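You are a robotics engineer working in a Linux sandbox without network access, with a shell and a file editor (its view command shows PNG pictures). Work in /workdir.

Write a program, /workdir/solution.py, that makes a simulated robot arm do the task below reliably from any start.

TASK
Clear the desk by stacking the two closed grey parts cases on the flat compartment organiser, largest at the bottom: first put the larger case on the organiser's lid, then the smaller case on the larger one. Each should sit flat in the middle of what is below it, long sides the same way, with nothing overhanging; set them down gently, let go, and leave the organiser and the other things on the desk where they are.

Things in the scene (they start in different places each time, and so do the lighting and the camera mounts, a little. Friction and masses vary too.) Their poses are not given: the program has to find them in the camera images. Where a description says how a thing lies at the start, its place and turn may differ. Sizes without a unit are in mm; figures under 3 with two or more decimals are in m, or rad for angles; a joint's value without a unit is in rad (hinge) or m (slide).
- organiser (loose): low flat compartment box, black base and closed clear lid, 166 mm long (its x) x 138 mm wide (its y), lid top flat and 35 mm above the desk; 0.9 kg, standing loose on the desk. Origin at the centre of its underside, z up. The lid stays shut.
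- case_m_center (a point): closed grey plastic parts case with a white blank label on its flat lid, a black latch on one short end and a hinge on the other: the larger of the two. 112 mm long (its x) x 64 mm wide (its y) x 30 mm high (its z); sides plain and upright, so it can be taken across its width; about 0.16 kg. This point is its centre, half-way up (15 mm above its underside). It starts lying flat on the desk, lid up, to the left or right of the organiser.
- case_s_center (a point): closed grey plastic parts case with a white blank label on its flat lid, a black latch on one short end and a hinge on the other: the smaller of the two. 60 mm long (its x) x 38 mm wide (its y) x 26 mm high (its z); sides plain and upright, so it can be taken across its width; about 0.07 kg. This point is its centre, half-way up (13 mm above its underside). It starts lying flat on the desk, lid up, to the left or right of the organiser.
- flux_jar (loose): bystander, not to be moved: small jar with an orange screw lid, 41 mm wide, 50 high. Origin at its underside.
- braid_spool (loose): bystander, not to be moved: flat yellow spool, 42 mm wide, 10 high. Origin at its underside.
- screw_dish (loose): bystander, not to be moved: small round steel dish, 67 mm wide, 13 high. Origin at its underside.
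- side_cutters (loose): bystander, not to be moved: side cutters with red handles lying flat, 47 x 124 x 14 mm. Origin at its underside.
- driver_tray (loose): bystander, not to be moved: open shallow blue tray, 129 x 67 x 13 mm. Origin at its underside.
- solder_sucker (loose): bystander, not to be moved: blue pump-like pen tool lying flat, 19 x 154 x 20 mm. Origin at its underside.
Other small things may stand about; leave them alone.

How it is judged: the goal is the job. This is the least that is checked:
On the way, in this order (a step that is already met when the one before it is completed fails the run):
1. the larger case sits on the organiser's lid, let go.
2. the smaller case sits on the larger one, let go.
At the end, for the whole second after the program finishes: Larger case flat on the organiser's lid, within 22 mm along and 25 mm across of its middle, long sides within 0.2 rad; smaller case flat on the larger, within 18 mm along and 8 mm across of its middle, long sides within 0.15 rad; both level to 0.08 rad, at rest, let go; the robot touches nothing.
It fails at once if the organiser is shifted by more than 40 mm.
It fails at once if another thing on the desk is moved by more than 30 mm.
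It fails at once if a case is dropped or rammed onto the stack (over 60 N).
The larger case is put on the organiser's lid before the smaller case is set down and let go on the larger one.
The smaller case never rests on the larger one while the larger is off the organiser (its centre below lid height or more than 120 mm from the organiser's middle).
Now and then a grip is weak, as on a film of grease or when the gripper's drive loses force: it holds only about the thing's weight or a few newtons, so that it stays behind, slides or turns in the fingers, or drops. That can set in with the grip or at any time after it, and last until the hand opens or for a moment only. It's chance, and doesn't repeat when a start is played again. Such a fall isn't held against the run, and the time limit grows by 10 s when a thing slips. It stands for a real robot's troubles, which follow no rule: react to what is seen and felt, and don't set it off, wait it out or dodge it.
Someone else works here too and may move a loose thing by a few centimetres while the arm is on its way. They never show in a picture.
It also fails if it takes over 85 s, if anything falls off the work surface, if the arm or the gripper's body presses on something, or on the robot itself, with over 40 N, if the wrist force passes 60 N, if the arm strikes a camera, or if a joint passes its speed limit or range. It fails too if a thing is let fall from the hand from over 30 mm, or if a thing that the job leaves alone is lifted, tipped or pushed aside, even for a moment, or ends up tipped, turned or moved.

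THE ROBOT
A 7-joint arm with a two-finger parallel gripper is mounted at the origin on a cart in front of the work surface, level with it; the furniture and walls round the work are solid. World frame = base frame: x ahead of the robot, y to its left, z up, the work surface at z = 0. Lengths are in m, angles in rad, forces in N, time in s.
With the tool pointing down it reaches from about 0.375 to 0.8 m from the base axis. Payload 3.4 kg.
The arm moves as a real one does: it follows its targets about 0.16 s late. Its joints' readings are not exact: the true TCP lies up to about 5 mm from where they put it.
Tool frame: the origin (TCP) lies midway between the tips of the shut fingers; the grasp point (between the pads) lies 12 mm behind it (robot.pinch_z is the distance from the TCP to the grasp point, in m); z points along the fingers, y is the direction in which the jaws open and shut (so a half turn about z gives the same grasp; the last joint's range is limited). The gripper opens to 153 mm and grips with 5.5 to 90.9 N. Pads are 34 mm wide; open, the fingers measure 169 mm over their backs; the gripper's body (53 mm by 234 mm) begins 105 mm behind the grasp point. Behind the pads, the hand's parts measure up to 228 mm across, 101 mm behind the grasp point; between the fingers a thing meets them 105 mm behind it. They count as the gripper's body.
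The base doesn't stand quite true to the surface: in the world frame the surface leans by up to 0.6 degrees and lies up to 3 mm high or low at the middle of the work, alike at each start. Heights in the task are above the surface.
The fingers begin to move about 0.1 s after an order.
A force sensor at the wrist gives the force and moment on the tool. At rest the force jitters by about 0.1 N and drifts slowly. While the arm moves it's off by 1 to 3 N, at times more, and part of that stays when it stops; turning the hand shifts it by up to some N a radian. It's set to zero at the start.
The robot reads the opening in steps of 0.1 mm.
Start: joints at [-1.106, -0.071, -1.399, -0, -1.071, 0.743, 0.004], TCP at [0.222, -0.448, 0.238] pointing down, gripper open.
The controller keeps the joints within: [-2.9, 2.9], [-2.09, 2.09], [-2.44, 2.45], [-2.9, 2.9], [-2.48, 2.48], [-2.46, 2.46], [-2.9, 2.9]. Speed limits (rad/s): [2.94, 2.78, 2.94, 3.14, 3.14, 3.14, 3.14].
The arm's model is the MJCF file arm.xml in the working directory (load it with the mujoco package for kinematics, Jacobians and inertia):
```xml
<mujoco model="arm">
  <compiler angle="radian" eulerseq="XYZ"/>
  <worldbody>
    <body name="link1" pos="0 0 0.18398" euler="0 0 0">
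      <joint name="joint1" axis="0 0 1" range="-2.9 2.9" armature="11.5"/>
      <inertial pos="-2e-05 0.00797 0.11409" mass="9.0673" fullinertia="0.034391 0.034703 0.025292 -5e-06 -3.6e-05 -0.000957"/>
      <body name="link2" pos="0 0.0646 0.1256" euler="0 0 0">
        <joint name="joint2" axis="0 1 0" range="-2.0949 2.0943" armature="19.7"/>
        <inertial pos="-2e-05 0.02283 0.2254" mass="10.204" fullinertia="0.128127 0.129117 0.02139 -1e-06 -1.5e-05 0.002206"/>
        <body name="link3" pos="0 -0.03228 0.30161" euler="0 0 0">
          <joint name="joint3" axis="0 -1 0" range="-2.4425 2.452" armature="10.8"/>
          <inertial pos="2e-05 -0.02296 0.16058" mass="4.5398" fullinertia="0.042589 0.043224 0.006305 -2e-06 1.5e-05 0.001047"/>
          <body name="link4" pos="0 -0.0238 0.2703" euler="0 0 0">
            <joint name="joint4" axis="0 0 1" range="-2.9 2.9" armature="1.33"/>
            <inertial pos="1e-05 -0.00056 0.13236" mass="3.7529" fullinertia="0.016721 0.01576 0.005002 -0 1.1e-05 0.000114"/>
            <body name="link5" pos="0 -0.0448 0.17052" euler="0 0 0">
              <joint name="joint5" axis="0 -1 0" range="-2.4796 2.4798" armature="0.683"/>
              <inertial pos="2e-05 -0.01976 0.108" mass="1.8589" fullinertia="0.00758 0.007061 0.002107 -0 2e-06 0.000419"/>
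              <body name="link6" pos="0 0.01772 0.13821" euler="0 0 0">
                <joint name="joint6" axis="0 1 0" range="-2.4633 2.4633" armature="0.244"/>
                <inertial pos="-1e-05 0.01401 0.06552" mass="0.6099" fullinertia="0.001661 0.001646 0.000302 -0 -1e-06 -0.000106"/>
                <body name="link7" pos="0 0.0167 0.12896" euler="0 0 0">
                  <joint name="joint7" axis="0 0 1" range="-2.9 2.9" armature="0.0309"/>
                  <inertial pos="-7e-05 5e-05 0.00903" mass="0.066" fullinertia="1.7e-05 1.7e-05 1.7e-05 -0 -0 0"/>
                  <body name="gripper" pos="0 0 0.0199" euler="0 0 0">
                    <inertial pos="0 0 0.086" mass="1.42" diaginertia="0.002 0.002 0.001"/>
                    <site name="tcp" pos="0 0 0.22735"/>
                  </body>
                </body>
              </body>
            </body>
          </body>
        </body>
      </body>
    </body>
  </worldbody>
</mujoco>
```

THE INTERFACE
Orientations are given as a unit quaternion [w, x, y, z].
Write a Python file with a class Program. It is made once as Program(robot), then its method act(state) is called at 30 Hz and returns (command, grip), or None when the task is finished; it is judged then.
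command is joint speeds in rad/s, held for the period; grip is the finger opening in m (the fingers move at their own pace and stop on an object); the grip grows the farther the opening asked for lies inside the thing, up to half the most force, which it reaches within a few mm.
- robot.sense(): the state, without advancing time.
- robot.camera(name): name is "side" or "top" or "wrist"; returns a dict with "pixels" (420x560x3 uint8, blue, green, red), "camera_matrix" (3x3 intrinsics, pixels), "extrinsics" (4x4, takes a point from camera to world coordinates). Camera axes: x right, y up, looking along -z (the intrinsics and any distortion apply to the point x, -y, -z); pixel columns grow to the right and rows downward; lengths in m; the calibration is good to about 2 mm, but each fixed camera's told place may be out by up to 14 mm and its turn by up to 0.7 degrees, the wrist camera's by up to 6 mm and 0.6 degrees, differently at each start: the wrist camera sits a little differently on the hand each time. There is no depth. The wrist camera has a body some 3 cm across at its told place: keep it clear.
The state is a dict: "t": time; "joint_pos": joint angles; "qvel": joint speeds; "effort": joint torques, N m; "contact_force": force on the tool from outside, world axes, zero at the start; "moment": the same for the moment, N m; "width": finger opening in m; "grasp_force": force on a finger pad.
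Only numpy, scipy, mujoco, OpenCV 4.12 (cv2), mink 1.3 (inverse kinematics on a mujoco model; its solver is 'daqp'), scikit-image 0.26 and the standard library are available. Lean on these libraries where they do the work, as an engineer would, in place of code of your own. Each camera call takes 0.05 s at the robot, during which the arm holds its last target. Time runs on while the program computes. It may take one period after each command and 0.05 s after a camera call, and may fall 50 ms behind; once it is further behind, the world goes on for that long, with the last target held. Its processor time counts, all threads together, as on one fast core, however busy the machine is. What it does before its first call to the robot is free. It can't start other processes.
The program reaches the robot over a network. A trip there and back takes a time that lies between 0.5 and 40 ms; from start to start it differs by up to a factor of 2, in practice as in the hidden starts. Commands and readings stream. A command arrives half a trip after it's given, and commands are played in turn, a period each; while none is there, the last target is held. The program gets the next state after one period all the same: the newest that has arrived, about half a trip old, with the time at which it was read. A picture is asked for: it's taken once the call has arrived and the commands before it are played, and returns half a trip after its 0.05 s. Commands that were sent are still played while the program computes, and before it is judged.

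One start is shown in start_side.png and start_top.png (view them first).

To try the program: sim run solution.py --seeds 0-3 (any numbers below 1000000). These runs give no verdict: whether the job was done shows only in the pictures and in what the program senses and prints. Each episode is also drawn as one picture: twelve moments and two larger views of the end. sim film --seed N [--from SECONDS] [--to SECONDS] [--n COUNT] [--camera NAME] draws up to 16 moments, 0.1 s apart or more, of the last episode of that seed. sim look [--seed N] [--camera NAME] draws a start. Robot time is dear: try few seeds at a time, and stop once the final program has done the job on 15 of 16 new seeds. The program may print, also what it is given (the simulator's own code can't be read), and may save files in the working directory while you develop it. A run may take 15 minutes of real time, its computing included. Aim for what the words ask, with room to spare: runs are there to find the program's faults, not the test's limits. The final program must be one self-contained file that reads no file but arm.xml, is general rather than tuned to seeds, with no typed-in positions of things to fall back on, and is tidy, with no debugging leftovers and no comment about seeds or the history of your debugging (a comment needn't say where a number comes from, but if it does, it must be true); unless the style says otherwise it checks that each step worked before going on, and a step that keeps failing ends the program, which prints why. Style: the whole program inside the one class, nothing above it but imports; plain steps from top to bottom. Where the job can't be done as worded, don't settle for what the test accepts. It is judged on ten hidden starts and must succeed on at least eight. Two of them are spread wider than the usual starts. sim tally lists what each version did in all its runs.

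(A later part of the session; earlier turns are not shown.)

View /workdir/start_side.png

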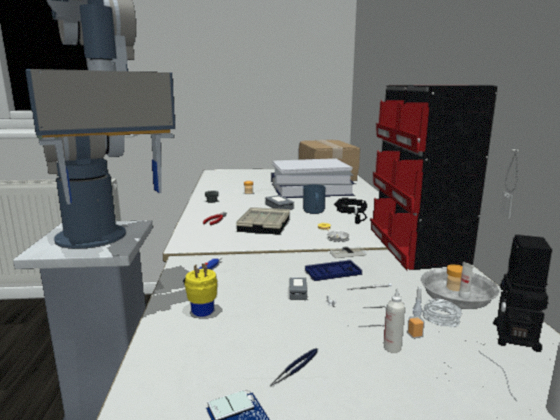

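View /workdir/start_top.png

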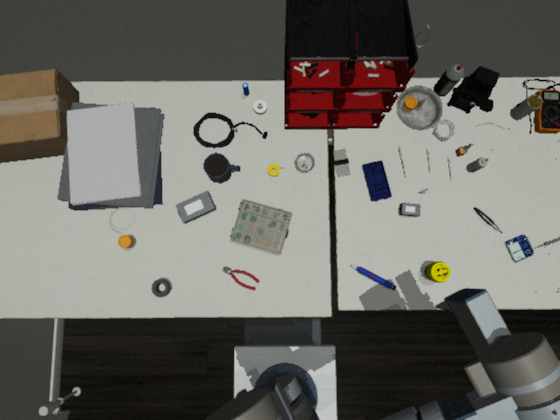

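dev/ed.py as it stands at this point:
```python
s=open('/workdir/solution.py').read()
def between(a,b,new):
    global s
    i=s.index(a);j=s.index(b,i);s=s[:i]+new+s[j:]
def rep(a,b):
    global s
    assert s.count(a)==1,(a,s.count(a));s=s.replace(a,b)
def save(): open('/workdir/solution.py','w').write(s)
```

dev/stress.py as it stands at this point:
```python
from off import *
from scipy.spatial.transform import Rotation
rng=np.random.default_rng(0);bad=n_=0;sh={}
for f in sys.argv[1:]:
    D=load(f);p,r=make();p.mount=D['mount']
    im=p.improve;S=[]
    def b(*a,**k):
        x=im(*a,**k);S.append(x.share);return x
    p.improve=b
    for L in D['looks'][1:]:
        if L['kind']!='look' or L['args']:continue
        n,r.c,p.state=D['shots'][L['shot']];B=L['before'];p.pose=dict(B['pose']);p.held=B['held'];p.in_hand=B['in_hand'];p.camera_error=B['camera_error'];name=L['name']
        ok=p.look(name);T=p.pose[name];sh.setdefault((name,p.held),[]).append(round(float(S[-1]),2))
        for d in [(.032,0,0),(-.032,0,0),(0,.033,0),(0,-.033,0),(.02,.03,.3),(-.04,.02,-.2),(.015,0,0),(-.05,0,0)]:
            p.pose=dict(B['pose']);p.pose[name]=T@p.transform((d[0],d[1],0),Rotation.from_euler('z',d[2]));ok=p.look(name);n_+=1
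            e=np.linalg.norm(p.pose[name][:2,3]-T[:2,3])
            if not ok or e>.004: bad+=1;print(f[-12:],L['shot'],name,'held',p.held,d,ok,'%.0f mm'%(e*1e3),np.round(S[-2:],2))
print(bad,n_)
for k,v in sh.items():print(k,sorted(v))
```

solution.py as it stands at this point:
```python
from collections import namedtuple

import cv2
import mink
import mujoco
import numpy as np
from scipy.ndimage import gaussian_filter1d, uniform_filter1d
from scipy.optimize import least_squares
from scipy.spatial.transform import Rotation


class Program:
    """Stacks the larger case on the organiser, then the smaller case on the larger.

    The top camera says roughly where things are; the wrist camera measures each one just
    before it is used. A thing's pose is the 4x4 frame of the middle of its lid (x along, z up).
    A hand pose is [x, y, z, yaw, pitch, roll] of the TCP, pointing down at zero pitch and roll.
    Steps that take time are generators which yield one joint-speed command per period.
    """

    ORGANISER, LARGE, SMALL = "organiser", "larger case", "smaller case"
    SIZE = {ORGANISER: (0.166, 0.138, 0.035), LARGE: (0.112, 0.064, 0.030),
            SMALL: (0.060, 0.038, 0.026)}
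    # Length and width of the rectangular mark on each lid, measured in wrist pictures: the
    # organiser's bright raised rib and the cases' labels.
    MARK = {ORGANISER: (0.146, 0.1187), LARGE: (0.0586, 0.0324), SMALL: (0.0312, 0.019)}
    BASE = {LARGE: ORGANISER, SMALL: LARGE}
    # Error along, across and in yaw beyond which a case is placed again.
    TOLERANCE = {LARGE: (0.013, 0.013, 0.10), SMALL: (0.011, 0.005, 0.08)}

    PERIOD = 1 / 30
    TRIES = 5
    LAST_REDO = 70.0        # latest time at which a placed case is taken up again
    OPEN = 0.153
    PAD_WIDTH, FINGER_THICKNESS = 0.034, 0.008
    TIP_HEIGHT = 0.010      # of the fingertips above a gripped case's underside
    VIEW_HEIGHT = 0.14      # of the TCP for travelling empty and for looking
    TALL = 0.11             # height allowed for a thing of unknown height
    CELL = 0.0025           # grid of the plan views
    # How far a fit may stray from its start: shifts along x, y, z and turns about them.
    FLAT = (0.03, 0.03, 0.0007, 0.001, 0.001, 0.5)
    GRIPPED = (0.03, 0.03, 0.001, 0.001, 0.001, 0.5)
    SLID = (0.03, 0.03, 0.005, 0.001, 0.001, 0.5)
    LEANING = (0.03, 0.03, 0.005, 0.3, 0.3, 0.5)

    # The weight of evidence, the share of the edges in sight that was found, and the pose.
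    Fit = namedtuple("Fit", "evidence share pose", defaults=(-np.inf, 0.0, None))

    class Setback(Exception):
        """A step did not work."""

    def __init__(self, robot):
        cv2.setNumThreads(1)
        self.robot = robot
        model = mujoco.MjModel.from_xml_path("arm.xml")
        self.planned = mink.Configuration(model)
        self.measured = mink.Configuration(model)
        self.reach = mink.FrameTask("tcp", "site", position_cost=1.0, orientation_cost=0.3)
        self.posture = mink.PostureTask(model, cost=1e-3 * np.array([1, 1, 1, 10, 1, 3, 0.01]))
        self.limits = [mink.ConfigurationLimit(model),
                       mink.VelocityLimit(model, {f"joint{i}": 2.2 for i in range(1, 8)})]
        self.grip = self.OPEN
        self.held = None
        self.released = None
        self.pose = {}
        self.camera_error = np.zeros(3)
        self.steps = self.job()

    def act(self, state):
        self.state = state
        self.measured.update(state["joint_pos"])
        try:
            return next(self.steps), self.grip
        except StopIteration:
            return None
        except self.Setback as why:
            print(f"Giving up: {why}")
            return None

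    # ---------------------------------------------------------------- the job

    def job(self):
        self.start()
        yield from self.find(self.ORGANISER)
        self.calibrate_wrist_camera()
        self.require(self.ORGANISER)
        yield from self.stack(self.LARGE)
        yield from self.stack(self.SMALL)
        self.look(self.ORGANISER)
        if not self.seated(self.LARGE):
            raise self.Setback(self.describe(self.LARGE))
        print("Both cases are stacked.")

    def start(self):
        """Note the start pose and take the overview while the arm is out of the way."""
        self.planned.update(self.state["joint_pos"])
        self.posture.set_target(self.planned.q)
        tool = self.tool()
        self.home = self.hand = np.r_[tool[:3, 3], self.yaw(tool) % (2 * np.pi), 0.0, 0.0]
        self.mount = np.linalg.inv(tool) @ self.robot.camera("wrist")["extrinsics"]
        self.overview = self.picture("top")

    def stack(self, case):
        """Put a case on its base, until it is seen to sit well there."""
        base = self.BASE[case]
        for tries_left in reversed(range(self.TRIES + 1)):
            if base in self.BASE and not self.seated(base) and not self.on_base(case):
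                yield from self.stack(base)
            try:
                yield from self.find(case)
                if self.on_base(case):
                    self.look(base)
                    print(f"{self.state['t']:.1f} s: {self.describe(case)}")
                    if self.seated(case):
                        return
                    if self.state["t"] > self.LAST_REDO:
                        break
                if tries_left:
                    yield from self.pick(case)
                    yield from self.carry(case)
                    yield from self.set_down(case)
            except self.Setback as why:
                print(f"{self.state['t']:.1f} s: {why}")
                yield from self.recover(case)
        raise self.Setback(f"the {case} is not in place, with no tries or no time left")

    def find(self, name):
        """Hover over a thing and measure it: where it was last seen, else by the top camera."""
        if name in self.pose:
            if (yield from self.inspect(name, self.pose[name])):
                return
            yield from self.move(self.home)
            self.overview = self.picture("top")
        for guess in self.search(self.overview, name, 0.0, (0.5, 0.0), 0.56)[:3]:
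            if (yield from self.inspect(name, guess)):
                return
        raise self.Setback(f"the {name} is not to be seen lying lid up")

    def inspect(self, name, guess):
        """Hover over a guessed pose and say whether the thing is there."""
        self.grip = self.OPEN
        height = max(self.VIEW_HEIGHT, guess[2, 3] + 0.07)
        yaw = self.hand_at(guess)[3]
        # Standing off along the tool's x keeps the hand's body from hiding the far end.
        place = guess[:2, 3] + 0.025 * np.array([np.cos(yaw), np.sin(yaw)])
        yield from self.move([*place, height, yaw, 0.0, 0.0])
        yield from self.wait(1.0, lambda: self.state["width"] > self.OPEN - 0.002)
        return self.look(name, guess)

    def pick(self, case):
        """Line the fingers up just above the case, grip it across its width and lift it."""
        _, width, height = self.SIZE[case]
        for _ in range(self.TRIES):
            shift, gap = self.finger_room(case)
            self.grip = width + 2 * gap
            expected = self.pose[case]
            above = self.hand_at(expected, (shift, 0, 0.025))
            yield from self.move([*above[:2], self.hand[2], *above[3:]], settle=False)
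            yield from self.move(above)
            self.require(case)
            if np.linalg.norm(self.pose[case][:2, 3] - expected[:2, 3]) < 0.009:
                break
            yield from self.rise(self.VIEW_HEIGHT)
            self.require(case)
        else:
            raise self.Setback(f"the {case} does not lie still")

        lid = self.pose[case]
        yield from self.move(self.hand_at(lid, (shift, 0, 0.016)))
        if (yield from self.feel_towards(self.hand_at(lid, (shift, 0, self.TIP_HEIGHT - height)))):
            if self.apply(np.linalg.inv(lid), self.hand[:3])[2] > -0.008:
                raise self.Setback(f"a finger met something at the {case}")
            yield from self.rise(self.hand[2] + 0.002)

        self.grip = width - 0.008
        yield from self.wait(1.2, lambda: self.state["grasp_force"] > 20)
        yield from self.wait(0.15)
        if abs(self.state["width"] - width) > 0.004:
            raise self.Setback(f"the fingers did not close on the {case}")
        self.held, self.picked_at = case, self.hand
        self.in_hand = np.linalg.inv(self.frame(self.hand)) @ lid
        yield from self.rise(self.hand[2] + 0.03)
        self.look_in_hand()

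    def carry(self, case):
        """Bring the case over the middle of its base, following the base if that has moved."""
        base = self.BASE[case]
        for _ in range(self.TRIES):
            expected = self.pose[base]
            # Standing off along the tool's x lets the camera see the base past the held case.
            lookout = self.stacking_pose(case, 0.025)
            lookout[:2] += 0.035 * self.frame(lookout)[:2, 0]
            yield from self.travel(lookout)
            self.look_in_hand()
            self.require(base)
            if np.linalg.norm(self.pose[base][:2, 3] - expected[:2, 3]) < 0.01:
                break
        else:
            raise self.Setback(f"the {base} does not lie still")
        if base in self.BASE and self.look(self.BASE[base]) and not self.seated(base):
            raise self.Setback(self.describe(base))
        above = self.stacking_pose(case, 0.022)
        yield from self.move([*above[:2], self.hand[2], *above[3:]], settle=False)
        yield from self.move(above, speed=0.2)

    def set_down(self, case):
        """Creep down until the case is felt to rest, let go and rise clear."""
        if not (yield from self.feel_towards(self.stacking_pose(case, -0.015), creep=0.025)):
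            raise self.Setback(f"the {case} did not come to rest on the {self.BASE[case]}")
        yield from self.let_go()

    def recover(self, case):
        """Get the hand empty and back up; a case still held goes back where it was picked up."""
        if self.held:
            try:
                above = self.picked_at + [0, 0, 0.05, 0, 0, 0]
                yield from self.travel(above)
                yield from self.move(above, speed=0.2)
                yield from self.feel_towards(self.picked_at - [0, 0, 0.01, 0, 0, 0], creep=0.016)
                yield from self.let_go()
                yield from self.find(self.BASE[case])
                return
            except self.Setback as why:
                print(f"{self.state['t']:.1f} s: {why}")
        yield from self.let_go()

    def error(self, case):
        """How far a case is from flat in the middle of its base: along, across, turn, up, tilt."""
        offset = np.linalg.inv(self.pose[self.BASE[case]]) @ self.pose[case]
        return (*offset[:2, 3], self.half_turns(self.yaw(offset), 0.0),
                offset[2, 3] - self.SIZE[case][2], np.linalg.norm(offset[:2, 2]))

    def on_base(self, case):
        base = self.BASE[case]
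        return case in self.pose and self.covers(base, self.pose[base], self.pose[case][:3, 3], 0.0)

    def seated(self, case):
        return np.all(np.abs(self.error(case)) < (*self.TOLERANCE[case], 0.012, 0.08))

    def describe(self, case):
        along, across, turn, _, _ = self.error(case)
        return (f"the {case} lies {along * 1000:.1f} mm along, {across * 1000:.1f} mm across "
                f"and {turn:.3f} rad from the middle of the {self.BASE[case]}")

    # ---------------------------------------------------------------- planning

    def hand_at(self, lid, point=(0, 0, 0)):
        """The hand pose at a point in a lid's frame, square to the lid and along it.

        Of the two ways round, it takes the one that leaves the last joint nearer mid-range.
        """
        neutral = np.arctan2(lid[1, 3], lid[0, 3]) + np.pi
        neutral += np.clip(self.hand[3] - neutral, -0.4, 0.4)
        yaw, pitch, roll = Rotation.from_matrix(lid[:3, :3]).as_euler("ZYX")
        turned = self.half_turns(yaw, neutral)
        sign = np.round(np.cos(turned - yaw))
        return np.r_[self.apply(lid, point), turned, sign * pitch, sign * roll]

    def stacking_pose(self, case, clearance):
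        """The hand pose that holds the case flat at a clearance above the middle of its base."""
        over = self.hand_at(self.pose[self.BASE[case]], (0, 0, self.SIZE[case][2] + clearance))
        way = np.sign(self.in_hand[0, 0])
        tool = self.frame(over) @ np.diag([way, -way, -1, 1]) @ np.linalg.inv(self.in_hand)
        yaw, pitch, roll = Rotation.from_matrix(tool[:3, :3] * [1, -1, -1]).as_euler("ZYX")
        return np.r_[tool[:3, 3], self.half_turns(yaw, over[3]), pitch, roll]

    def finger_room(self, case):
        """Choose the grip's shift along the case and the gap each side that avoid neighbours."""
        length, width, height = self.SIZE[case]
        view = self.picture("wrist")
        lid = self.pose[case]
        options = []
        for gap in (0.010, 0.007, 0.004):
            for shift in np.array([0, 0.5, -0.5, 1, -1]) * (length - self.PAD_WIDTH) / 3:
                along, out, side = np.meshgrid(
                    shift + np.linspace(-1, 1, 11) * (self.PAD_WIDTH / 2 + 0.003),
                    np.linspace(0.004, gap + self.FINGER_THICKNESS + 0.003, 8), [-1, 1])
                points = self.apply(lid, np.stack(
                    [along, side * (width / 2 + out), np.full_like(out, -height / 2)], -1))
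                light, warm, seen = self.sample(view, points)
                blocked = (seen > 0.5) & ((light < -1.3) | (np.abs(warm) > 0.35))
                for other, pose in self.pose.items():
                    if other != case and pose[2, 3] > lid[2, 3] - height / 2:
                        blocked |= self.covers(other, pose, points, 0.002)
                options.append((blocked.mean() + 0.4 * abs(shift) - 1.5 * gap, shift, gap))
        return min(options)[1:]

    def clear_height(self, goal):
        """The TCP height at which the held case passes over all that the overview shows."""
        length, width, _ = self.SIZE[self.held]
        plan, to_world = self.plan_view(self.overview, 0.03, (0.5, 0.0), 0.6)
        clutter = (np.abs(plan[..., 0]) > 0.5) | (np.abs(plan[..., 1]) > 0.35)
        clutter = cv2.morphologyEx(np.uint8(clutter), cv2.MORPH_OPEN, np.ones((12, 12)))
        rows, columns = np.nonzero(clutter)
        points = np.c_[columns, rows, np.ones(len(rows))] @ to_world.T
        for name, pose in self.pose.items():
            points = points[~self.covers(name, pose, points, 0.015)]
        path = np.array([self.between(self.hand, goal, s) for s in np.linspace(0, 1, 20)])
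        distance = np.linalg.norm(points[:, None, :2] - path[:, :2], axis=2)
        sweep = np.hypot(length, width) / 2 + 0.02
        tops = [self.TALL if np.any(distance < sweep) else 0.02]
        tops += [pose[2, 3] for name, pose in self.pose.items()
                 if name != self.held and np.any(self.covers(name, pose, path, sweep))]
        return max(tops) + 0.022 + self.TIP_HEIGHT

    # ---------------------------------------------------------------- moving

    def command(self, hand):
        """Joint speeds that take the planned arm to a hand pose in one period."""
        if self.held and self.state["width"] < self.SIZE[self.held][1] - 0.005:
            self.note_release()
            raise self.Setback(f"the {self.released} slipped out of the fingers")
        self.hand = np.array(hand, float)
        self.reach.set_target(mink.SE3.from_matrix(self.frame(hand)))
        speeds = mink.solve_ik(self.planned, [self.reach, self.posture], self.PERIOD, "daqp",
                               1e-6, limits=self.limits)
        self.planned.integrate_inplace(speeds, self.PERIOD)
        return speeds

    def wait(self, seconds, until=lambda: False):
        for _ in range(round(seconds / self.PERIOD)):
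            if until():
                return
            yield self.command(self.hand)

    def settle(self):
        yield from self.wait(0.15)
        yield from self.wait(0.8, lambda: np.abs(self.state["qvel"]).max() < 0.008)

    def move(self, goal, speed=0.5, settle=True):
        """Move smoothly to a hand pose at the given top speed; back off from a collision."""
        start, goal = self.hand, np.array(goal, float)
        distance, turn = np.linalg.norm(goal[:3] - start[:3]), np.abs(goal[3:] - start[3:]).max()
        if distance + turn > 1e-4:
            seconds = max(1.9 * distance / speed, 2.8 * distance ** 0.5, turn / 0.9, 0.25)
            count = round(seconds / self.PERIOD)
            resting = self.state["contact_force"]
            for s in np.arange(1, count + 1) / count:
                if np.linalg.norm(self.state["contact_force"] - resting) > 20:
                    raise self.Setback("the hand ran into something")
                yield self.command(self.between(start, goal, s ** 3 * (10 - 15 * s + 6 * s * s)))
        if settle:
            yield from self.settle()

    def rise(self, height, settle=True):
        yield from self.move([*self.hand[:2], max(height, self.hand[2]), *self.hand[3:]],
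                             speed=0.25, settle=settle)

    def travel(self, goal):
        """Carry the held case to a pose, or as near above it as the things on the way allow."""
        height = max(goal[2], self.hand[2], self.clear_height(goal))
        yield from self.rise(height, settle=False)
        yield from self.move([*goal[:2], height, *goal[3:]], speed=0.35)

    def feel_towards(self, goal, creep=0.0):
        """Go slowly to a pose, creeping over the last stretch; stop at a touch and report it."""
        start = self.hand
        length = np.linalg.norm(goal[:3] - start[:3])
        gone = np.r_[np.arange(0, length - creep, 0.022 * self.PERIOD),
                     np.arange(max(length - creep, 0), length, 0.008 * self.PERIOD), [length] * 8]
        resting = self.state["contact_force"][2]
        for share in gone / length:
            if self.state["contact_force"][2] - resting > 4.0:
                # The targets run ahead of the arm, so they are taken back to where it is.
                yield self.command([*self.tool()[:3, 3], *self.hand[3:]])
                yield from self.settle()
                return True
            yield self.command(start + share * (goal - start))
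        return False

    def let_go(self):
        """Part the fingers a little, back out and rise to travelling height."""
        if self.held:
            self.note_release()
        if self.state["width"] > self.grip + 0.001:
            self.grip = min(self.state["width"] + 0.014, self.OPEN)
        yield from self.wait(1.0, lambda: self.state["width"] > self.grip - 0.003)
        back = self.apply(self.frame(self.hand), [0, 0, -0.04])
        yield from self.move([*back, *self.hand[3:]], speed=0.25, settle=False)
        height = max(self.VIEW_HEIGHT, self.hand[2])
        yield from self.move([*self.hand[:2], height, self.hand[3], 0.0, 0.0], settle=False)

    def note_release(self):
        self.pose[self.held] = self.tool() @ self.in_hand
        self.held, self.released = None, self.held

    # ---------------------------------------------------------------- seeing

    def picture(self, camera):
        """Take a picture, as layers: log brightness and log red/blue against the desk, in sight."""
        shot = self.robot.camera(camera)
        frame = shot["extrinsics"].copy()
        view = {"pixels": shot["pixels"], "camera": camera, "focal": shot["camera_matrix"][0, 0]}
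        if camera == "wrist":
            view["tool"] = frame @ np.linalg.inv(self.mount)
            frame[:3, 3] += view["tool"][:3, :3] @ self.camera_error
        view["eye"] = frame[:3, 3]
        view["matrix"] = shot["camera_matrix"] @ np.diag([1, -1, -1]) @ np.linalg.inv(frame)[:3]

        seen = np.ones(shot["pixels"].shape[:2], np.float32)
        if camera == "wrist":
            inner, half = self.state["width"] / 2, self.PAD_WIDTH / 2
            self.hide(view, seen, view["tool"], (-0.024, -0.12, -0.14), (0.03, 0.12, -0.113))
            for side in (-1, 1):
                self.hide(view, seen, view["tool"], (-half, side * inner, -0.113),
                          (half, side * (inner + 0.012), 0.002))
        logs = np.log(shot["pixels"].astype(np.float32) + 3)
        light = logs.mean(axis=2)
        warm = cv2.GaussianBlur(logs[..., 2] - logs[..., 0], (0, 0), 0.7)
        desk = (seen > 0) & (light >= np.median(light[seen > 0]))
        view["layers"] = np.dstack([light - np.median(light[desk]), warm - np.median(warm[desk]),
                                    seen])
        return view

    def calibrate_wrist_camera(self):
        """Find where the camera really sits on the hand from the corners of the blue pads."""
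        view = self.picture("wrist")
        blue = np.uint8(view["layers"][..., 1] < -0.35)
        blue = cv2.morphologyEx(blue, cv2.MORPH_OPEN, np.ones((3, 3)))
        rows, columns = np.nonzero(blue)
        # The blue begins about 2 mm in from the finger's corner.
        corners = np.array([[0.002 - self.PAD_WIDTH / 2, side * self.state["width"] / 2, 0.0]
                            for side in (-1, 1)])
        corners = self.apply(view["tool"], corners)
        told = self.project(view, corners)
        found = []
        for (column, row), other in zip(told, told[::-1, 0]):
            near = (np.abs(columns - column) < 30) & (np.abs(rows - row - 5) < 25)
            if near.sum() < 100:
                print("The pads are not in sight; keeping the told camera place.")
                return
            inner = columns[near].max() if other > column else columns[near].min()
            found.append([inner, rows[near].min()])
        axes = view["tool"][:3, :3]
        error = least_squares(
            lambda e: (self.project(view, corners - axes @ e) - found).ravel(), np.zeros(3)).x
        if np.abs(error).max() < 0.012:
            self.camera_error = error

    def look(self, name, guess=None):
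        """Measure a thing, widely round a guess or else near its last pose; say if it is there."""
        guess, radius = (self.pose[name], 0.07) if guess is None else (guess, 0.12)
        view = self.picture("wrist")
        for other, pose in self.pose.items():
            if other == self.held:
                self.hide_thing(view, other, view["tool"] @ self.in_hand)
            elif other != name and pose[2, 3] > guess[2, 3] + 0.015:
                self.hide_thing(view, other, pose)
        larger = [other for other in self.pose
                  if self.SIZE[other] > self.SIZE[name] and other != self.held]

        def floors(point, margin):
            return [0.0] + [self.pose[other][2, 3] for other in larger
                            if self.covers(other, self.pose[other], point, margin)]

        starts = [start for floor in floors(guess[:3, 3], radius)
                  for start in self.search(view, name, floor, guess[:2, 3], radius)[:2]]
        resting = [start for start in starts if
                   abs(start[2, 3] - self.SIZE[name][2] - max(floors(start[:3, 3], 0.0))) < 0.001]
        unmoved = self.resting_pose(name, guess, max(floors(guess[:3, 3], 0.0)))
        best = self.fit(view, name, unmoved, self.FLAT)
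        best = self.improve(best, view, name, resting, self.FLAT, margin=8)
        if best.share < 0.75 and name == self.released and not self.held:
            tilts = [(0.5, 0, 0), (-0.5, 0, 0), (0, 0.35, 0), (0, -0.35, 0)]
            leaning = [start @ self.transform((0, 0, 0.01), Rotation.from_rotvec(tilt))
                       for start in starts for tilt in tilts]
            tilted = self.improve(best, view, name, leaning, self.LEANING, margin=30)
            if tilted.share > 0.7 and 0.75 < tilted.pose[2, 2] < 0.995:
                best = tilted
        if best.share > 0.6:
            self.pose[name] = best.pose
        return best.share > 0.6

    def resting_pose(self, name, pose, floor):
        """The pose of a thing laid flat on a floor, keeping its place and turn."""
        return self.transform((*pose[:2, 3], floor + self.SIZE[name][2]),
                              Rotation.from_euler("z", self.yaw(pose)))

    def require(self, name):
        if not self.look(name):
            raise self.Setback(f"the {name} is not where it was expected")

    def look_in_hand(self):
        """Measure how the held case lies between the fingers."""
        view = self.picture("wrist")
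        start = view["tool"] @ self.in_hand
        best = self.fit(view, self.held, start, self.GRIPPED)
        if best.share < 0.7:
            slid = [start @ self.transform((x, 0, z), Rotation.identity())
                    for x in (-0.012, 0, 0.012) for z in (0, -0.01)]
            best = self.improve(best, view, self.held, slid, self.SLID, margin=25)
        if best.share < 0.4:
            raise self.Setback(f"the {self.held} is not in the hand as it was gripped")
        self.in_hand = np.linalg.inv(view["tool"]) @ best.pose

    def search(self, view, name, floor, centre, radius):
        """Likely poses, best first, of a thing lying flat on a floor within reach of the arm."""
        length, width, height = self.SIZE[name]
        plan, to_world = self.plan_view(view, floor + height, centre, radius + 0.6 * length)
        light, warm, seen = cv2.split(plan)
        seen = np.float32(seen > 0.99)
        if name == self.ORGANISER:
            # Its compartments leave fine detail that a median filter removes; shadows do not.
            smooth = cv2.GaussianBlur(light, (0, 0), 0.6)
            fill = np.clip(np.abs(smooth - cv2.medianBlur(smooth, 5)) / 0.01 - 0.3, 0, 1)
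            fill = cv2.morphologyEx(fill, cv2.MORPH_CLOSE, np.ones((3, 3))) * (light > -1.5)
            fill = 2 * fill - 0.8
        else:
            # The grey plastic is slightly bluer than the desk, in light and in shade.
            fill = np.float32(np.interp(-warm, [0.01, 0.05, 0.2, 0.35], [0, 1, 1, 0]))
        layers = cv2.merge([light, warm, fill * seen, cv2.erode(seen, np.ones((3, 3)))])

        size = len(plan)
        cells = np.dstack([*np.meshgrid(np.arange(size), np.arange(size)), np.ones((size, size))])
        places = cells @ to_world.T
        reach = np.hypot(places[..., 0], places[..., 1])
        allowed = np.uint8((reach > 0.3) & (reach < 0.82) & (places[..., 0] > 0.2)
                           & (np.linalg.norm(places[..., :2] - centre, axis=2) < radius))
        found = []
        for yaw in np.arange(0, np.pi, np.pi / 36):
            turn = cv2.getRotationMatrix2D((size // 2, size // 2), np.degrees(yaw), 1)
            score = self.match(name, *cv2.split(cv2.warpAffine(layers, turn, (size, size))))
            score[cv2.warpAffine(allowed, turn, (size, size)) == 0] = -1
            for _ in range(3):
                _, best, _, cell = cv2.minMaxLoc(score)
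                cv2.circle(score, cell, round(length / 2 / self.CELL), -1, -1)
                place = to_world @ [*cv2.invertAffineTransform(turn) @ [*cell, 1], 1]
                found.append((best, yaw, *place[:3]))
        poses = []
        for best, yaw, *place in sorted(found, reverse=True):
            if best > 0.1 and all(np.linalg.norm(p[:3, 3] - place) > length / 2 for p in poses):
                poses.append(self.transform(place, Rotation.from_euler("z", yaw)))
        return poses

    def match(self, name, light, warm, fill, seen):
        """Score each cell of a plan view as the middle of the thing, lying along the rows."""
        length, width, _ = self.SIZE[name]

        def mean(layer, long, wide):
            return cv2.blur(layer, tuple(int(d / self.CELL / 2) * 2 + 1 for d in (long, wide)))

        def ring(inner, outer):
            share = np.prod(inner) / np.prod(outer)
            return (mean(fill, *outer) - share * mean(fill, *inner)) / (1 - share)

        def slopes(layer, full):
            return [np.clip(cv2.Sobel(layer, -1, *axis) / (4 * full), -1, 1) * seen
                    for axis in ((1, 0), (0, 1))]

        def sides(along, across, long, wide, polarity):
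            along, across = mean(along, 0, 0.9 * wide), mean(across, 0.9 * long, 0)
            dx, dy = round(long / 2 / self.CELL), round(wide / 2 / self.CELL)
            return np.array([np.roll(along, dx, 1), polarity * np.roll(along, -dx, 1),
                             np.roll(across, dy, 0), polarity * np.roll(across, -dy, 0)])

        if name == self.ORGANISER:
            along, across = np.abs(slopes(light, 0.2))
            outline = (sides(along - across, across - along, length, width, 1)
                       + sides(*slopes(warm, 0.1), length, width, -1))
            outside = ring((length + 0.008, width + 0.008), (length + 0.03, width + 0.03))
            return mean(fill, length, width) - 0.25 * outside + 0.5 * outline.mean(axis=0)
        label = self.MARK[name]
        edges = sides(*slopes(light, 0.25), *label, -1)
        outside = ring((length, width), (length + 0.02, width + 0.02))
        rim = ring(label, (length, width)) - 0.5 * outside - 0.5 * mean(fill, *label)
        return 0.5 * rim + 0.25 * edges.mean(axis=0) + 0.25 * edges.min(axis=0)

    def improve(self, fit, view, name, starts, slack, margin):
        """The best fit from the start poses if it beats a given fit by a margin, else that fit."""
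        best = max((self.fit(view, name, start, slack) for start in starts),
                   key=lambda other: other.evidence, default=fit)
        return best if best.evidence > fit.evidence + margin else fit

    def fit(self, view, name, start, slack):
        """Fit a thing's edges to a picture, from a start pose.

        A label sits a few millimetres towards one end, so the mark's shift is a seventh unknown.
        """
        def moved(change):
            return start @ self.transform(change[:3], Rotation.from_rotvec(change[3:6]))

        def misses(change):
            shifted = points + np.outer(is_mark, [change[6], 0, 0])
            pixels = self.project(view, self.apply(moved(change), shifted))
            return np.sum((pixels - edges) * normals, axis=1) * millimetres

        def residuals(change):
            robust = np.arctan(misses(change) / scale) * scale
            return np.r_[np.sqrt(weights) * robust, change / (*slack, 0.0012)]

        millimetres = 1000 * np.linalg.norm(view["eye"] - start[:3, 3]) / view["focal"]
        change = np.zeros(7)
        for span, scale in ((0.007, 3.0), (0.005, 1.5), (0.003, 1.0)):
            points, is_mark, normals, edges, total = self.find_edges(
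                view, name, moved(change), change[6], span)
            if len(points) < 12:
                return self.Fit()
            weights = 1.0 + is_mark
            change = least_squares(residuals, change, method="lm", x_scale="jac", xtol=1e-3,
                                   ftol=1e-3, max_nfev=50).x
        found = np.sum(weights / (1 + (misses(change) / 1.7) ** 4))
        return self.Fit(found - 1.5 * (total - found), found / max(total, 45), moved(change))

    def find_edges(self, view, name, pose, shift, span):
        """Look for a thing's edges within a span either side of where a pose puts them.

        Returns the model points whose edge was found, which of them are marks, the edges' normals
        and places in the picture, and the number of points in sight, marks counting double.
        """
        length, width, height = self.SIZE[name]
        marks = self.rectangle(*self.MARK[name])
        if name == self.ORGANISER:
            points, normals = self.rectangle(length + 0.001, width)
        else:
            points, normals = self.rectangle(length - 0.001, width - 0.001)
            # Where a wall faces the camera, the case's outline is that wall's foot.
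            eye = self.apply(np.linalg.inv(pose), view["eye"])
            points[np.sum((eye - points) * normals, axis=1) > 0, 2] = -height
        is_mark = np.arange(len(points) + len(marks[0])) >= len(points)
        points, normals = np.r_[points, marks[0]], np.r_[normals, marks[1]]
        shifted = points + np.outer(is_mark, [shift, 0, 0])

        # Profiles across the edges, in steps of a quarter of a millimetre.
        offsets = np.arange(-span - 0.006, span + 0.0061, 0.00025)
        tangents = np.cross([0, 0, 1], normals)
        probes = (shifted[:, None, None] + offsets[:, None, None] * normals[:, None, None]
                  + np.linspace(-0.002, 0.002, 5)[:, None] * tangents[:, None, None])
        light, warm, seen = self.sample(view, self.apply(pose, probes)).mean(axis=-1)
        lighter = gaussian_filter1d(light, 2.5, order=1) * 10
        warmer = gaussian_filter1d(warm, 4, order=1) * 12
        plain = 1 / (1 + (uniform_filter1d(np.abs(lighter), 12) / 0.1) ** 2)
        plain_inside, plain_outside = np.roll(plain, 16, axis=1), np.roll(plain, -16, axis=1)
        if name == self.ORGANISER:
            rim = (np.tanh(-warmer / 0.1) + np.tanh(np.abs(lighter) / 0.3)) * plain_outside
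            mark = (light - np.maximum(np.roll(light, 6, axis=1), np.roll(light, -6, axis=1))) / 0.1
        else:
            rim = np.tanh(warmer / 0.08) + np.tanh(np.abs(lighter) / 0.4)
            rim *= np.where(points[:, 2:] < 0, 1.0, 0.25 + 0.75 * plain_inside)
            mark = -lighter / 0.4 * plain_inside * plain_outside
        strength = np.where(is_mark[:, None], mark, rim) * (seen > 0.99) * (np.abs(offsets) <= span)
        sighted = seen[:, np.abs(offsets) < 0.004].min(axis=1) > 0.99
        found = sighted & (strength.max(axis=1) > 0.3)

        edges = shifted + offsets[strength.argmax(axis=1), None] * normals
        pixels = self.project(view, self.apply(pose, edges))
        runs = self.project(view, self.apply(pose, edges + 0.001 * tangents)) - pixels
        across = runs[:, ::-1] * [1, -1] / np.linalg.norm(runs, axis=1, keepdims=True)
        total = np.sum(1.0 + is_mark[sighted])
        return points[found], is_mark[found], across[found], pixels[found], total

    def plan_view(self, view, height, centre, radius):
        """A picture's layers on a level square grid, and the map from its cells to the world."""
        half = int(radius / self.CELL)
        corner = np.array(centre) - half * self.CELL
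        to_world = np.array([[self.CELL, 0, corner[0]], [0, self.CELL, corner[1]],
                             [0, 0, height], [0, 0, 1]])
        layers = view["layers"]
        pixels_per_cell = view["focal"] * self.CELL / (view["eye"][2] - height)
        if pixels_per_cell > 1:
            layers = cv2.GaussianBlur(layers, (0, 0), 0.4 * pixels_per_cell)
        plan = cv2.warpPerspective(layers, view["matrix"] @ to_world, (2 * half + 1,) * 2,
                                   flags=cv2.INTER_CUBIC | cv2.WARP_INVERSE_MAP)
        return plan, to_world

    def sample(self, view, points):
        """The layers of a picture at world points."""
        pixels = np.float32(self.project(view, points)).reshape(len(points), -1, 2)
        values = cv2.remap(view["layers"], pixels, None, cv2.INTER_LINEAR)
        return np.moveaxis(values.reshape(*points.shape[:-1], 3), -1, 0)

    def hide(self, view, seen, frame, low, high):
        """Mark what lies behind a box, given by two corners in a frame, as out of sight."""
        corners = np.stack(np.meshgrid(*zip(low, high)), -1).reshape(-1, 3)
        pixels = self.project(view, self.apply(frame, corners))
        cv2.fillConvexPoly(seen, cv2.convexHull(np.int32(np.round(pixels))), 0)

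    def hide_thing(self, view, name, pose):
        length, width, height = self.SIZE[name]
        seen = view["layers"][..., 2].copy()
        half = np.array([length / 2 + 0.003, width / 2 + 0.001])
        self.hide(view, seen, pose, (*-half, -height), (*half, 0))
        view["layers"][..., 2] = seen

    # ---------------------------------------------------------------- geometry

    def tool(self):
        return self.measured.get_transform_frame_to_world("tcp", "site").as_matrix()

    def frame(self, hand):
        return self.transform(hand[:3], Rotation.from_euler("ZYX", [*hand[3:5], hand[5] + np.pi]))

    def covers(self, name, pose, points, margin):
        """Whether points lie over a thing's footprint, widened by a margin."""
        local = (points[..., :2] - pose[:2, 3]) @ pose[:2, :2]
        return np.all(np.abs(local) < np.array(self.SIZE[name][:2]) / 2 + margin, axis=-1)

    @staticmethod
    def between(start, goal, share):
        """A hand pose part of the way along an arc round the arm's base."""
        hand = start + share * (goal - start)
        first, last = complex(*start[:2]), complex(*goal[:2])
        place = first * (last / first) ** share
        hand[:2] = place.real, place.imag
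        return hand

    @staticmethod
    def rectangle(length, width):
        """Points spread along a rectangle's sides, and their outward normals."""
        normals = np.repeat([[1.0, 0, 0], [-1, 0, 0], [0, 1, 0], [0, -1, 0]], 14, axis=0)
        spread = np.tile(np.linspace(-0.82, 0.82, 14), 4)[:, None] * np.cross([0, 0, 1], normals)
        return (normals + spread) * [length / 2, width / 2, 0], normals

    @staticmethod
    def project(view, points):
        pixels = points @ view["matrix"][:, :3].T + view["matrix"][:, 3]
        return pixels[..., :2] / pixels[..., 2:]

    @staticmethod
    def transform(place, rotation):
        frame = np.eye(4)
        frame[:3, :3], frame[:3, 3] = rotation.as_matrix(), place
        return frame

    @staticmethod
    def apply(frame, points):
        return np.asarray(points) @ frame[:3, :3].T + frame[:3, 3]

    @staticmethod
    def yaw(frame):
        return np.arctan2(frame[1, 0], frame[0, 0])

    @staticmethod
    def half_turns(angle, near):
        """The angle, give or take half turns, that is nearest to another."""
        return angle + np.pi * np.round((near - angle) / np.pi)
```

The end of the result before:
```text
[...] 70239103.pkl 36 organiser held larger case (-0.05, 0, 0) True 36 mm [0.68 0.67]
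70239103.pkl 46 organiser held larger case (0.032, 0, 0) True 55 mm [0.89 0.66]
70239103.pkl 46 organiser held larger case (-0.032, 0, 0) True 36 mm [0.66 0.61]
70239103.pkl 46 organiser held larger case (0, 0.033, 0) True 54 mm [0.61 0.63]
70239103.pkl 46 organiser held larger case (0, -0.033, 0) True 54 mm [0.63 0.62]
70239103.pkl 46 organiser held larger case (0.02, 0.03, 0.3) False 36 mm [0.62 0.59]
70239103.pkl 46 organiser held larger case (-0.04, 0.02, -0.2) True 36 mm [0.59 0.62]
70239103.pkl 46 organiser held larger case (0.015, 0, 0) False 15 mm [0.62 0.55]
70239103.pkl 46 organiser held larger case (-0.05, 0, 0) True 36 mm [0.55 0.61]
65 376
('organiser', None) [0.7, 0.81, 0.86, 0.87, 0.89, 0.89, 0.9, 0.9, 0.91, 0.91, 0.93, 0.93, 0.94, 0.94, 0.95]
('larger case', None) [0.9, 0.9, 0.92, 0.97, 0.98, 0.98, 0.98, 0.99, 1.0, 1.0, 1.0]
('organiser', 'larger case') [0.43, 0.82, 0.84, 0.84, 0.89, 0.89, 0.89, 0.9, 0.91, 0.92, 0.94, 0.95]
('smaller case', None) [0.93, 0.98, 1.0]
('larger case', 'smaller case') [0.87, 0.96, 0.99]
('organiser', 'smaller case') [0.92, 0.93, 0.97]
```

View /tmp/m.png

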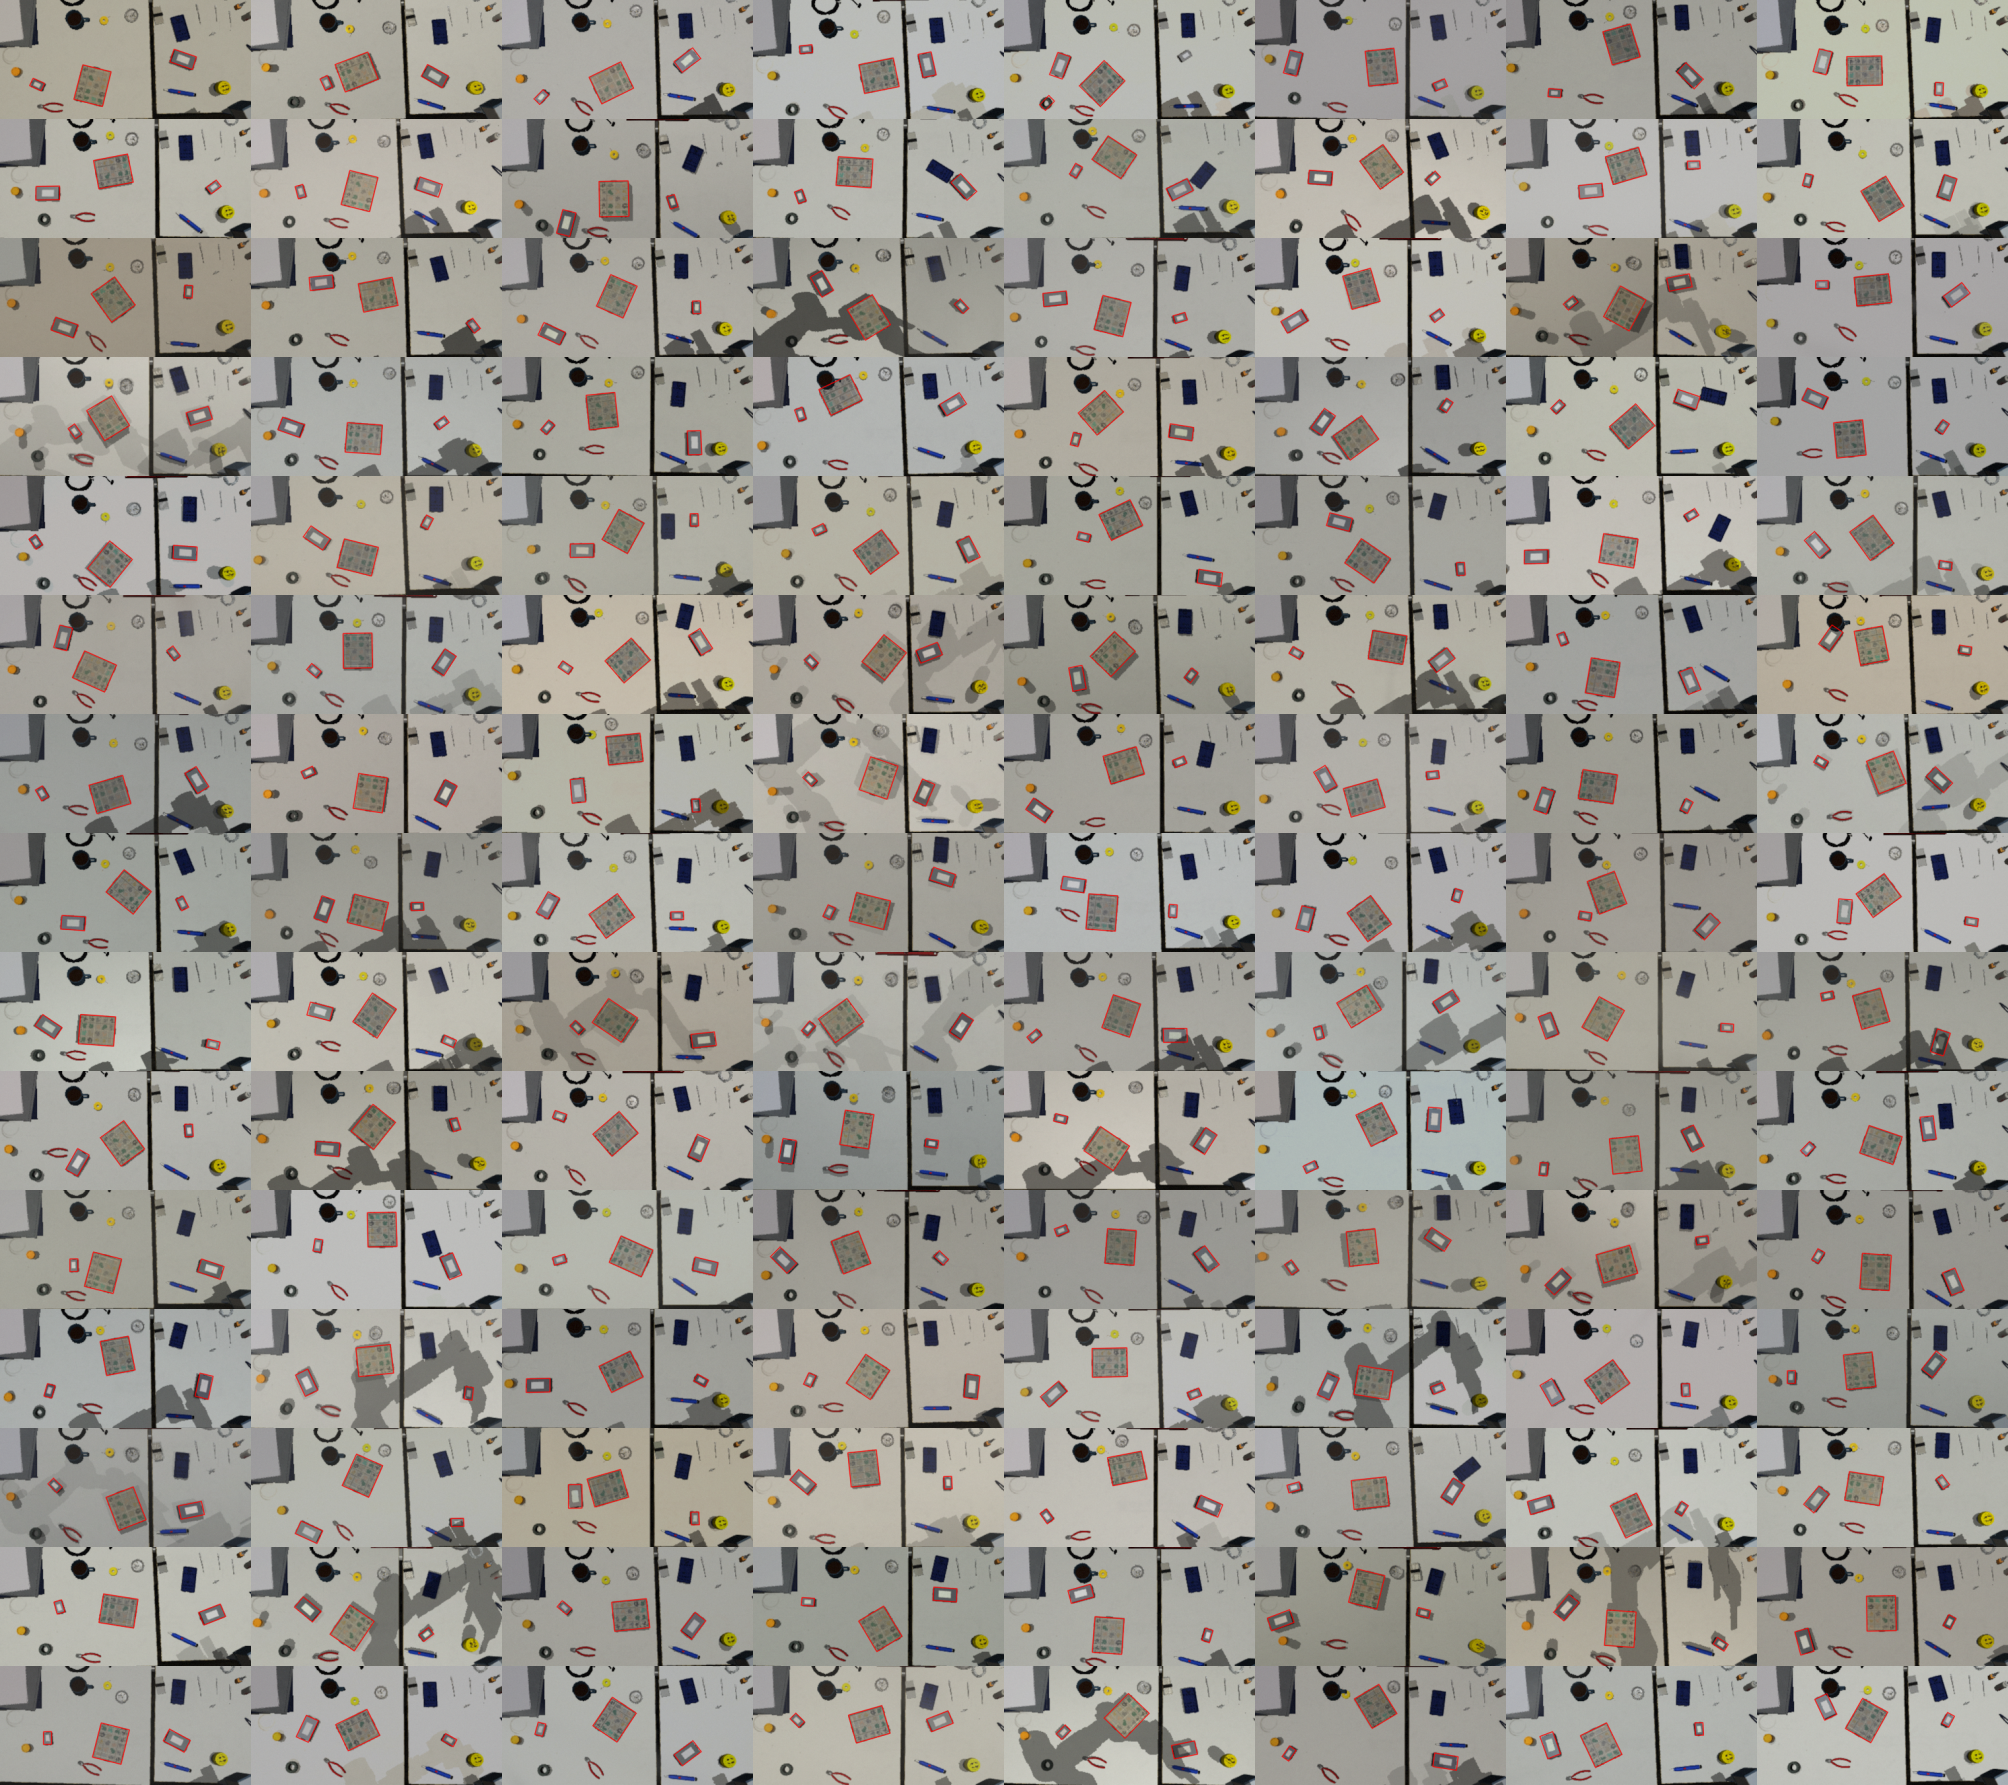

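```bash
cd /workdir; python - <<'E'
import sys; sys.path.insert(0,'dev')
from ed import *
rep("def search(self, view, name, floor, centre, radius):","def search(self, view, name, floor, centre, radius, apart):")
rep("Likely poses, best first, of a thing lying flat on a floor within reach of the arm.","Likely poses of a thing lying flat on a floor within reach, best first, some way apart.")
rep("round(length / 2 / self.CELL), -1, -1)","round(apart / self.CELL), -1, -1)")
rep("- place) > length / 2 for p in poses):","- place) > apart for p in poses):")
rep("0.0, (0.5, 0.0), 0.56)[:3]","0.0, (0.5, 0.0), 0.56, 0.06)[:4]")
between("        starts = [start for floor","        unmoved =",'''        candidates = [self.search(view, name, floor, guess[:2, 3], radius, 0.009)
                      for floor in floors(guess[:3, 3], radius)]
        resting = [start for starts in candidates for start in starts[:5] if
                   abs(start[2, 3] - self.SIZE[name][2] - max(floors(start[:3, 3], 0.0))) < 0.001]
''')
rep("        best = self.improve(best, view, name, resting, self.FLAT, margin=8)\n","        best = self.improve(best, view, name, resting, self.FLAT, margin=8)\n")
rep("for start in starts for tilt in tilts]\n            tilted","for starts in candidates for start in starts[:2] for tilt in tilts]\n            tilted")
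rep("if tilted.share > 0.7 and 0.75 < tilted.pose[2, 2] < 0.995:","if tilted.share > 0.7 and 0.75 < tilted.pose[2, 2] < 0.995:")
rep("if it beats a given fit by a margin, else that fit.","if it is good and clearly beats a given fit.")
rep("return best if best.evidence > fit.evidence + margin else fit","return best if best.share > 0.7 and best.evidence > fit.evidence + margin else fit")
rep("if tilted.share > 0.7 and 0.75 < tilted.pose[2, 2] < 0.995:","if tilted is not best and 0.75 < tilted.pose[2, 2] < 0.995:")
save()
E
sed -i 's/,.56)/,.56,.06)/' dev/top2.py
python dev/stress.py data/r179921997[23]0[346]* data/r1799219972* > /tmp/s1 & python dev/stress.py data/r1799219757* > /tmp/s2 & python dev/stress.py data/r17992195*  >/tmp/s3 & python dev/stress.py  data/r1799219973070239103.pkl > /tmp/s4; wait; cat /tmp/s? | grep -v "larger case held None.*False"
```

```text
32142696.pkl 10 organiser held larger case (0.032, 0, 0) True 27 mm [0.85 0.89]
1 216
('organiser', None) [0.87, 0.87, 0.88, 0.89, 0.89, 0.94, 0.95, 0.95, 0.96]
('larger case', None) [0.8, 0.93, 0.95, 0.96, 0.97, 0.97]
('organiser', 'larger case') [0.85, 0.91, 0.97]
('smaller case', None) [0.98, 0.99, 1.0]
('larger case', 'smaller case') [0.83, 0.93, 0.95]
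('organiser', 'smaller case') [0.87, 0.93, 0.95]
95054040.pkl 21 larger case held None (0.015, 0, 0) True 10 mm [0.14 0.75]
43317828.pkl 32 larger case held None (-0.032, 0, 0) True 26 mm [0.48 0.66]
54770767.pkl 10 organiser held larger case (0.032, 0, 0) True 8 mm [0.81 0.73]
54770767.pkl 10 organiser held larger case (-0.032, 0, 0) True 8 mm [0.73 0.73]
54770767.pkl 10 organiser held larger case (0, 0.033, 0) True 8 mm [0.73 0.73]
54770767.pkl 10 organiser held larger case (0, -0.033, 0) True 8 mm [0.73 0.73]
54770767.pkl 10 organiser held larger case (0.02, 0.03, 0.3) True 8 mm [0.73 0.72]
54770767.pkl 10 organiser held larger case (-0.04, 0.02, -0.2) True 8 mm [0.72 0.72]
54770767.pkl 10 organiser held larger case (0.015, 0, 0) True 9 mm [0.72 0.72]
54770767.pkl 10 organiser held larger case (-0.05, 0, 0) True 8 mm [0.72 0.72]
22 264
('organiser', None) [0.86, 0.86, 0.88, 0.88, 0.9, 0.93, 0.94, 0.94, 0.96]
('larger case', None) [0.62, 0.79, 0.89, 0.91, 0.94, 0.95, 0.99]
('organiser', 'larger case') [0.8, 0.81, 0.97]
('smaller case', None) [0.93, 0.94, 0.95, 0.98, 0.98, 0.98]
('larger case', 'smaller case') [0.96, 0.98, 0.99, 1.0]
('organiser', 'smaller case') [0.81, 0.83, 0.88, 0.96]
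48015779.pkl 19 larger case held smaller case (0.032, 0, 0) False 32 mm [0.87 0.34]
48015779.pkl 19 larger case held smaller case (-0.032, 0, 0) False 32 mm [0.34 0.51]
48015779.pkl 19 larger case held smaller case (0, 0.033, 0) False 33 mm [0.51 0.13]
48015779.pkl 19 larger case held smaller case (0, -0.033, 0) False 33 mm [0.13 0.26]
48015779.pkl 19 larger case held smaller case (0.02, 0.03, 0.3) False 36 mm [0.26 0.17]
48015779.pkl 19 larger case held smaller case (-0.04, 0.02, -0.2) False 45 mm [0.17 0.  ]
48015779.pkl 19 larger case held smaller case (0.015, 0, 0) False 15 mm [0.   0.41]
48015779.pkl 19 larger case held smaller case (-0.05, 0, 0) False 50 mm [0.41 0.56]
48015779.pkl 22 larger case held None (0.015, 0, 0) True 7 mm [0.13 0.79]
17 216
('organiser', None) [0.81, 0.87, 0.89, 0.91, 0.93, 0.93, 0.94, 0.94, 0.95]
('larger case', None) [0.9, 0.92, 0.97, 0.98, 0.98, 0.99]
('organiser', 'larger case') [0.89, 0.94, 0.95]
('smaller case', None) [0.93, 0.98, 1.0]
('larger case', 'smaller case') [0.87, 0.96, 0.99]
('organiser', 'smaller case') [0.92, 0.93, 0.97]
70239103.pkl 10 organiser held larger case (0, 0.033, 0) True 15 mm [0.86 0.89]
70239103.pkl 10 organiser held larger case (-0.04, 0.02, -0.2) True 15 mm [0.91 0.89]
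70239103.pkl 10 organiser held larger case (0.015, 0, 0) True 15 mm [0.89 0.89]
70239103.pkl 10 organiser held larger case (-0.05, 0, 0) True 15 mm [0.89 0.9 ]
70239103.pkl 14 organiser held None (0.032, 0, 0) True 31 mm [0.79 0.87]
5 160
('organiser', None) [0.79, 0.86, 0.89, 0.9, 0.9, 0.91]
('larger case', None) [0.9, 0.98, 1.0, 1.0, 1.0]
('organiser', 'larger case') [0.78, 0.82, 0.84, 0.84, 0.89, 0.89, 0.9, 0.91, 0.92]
```

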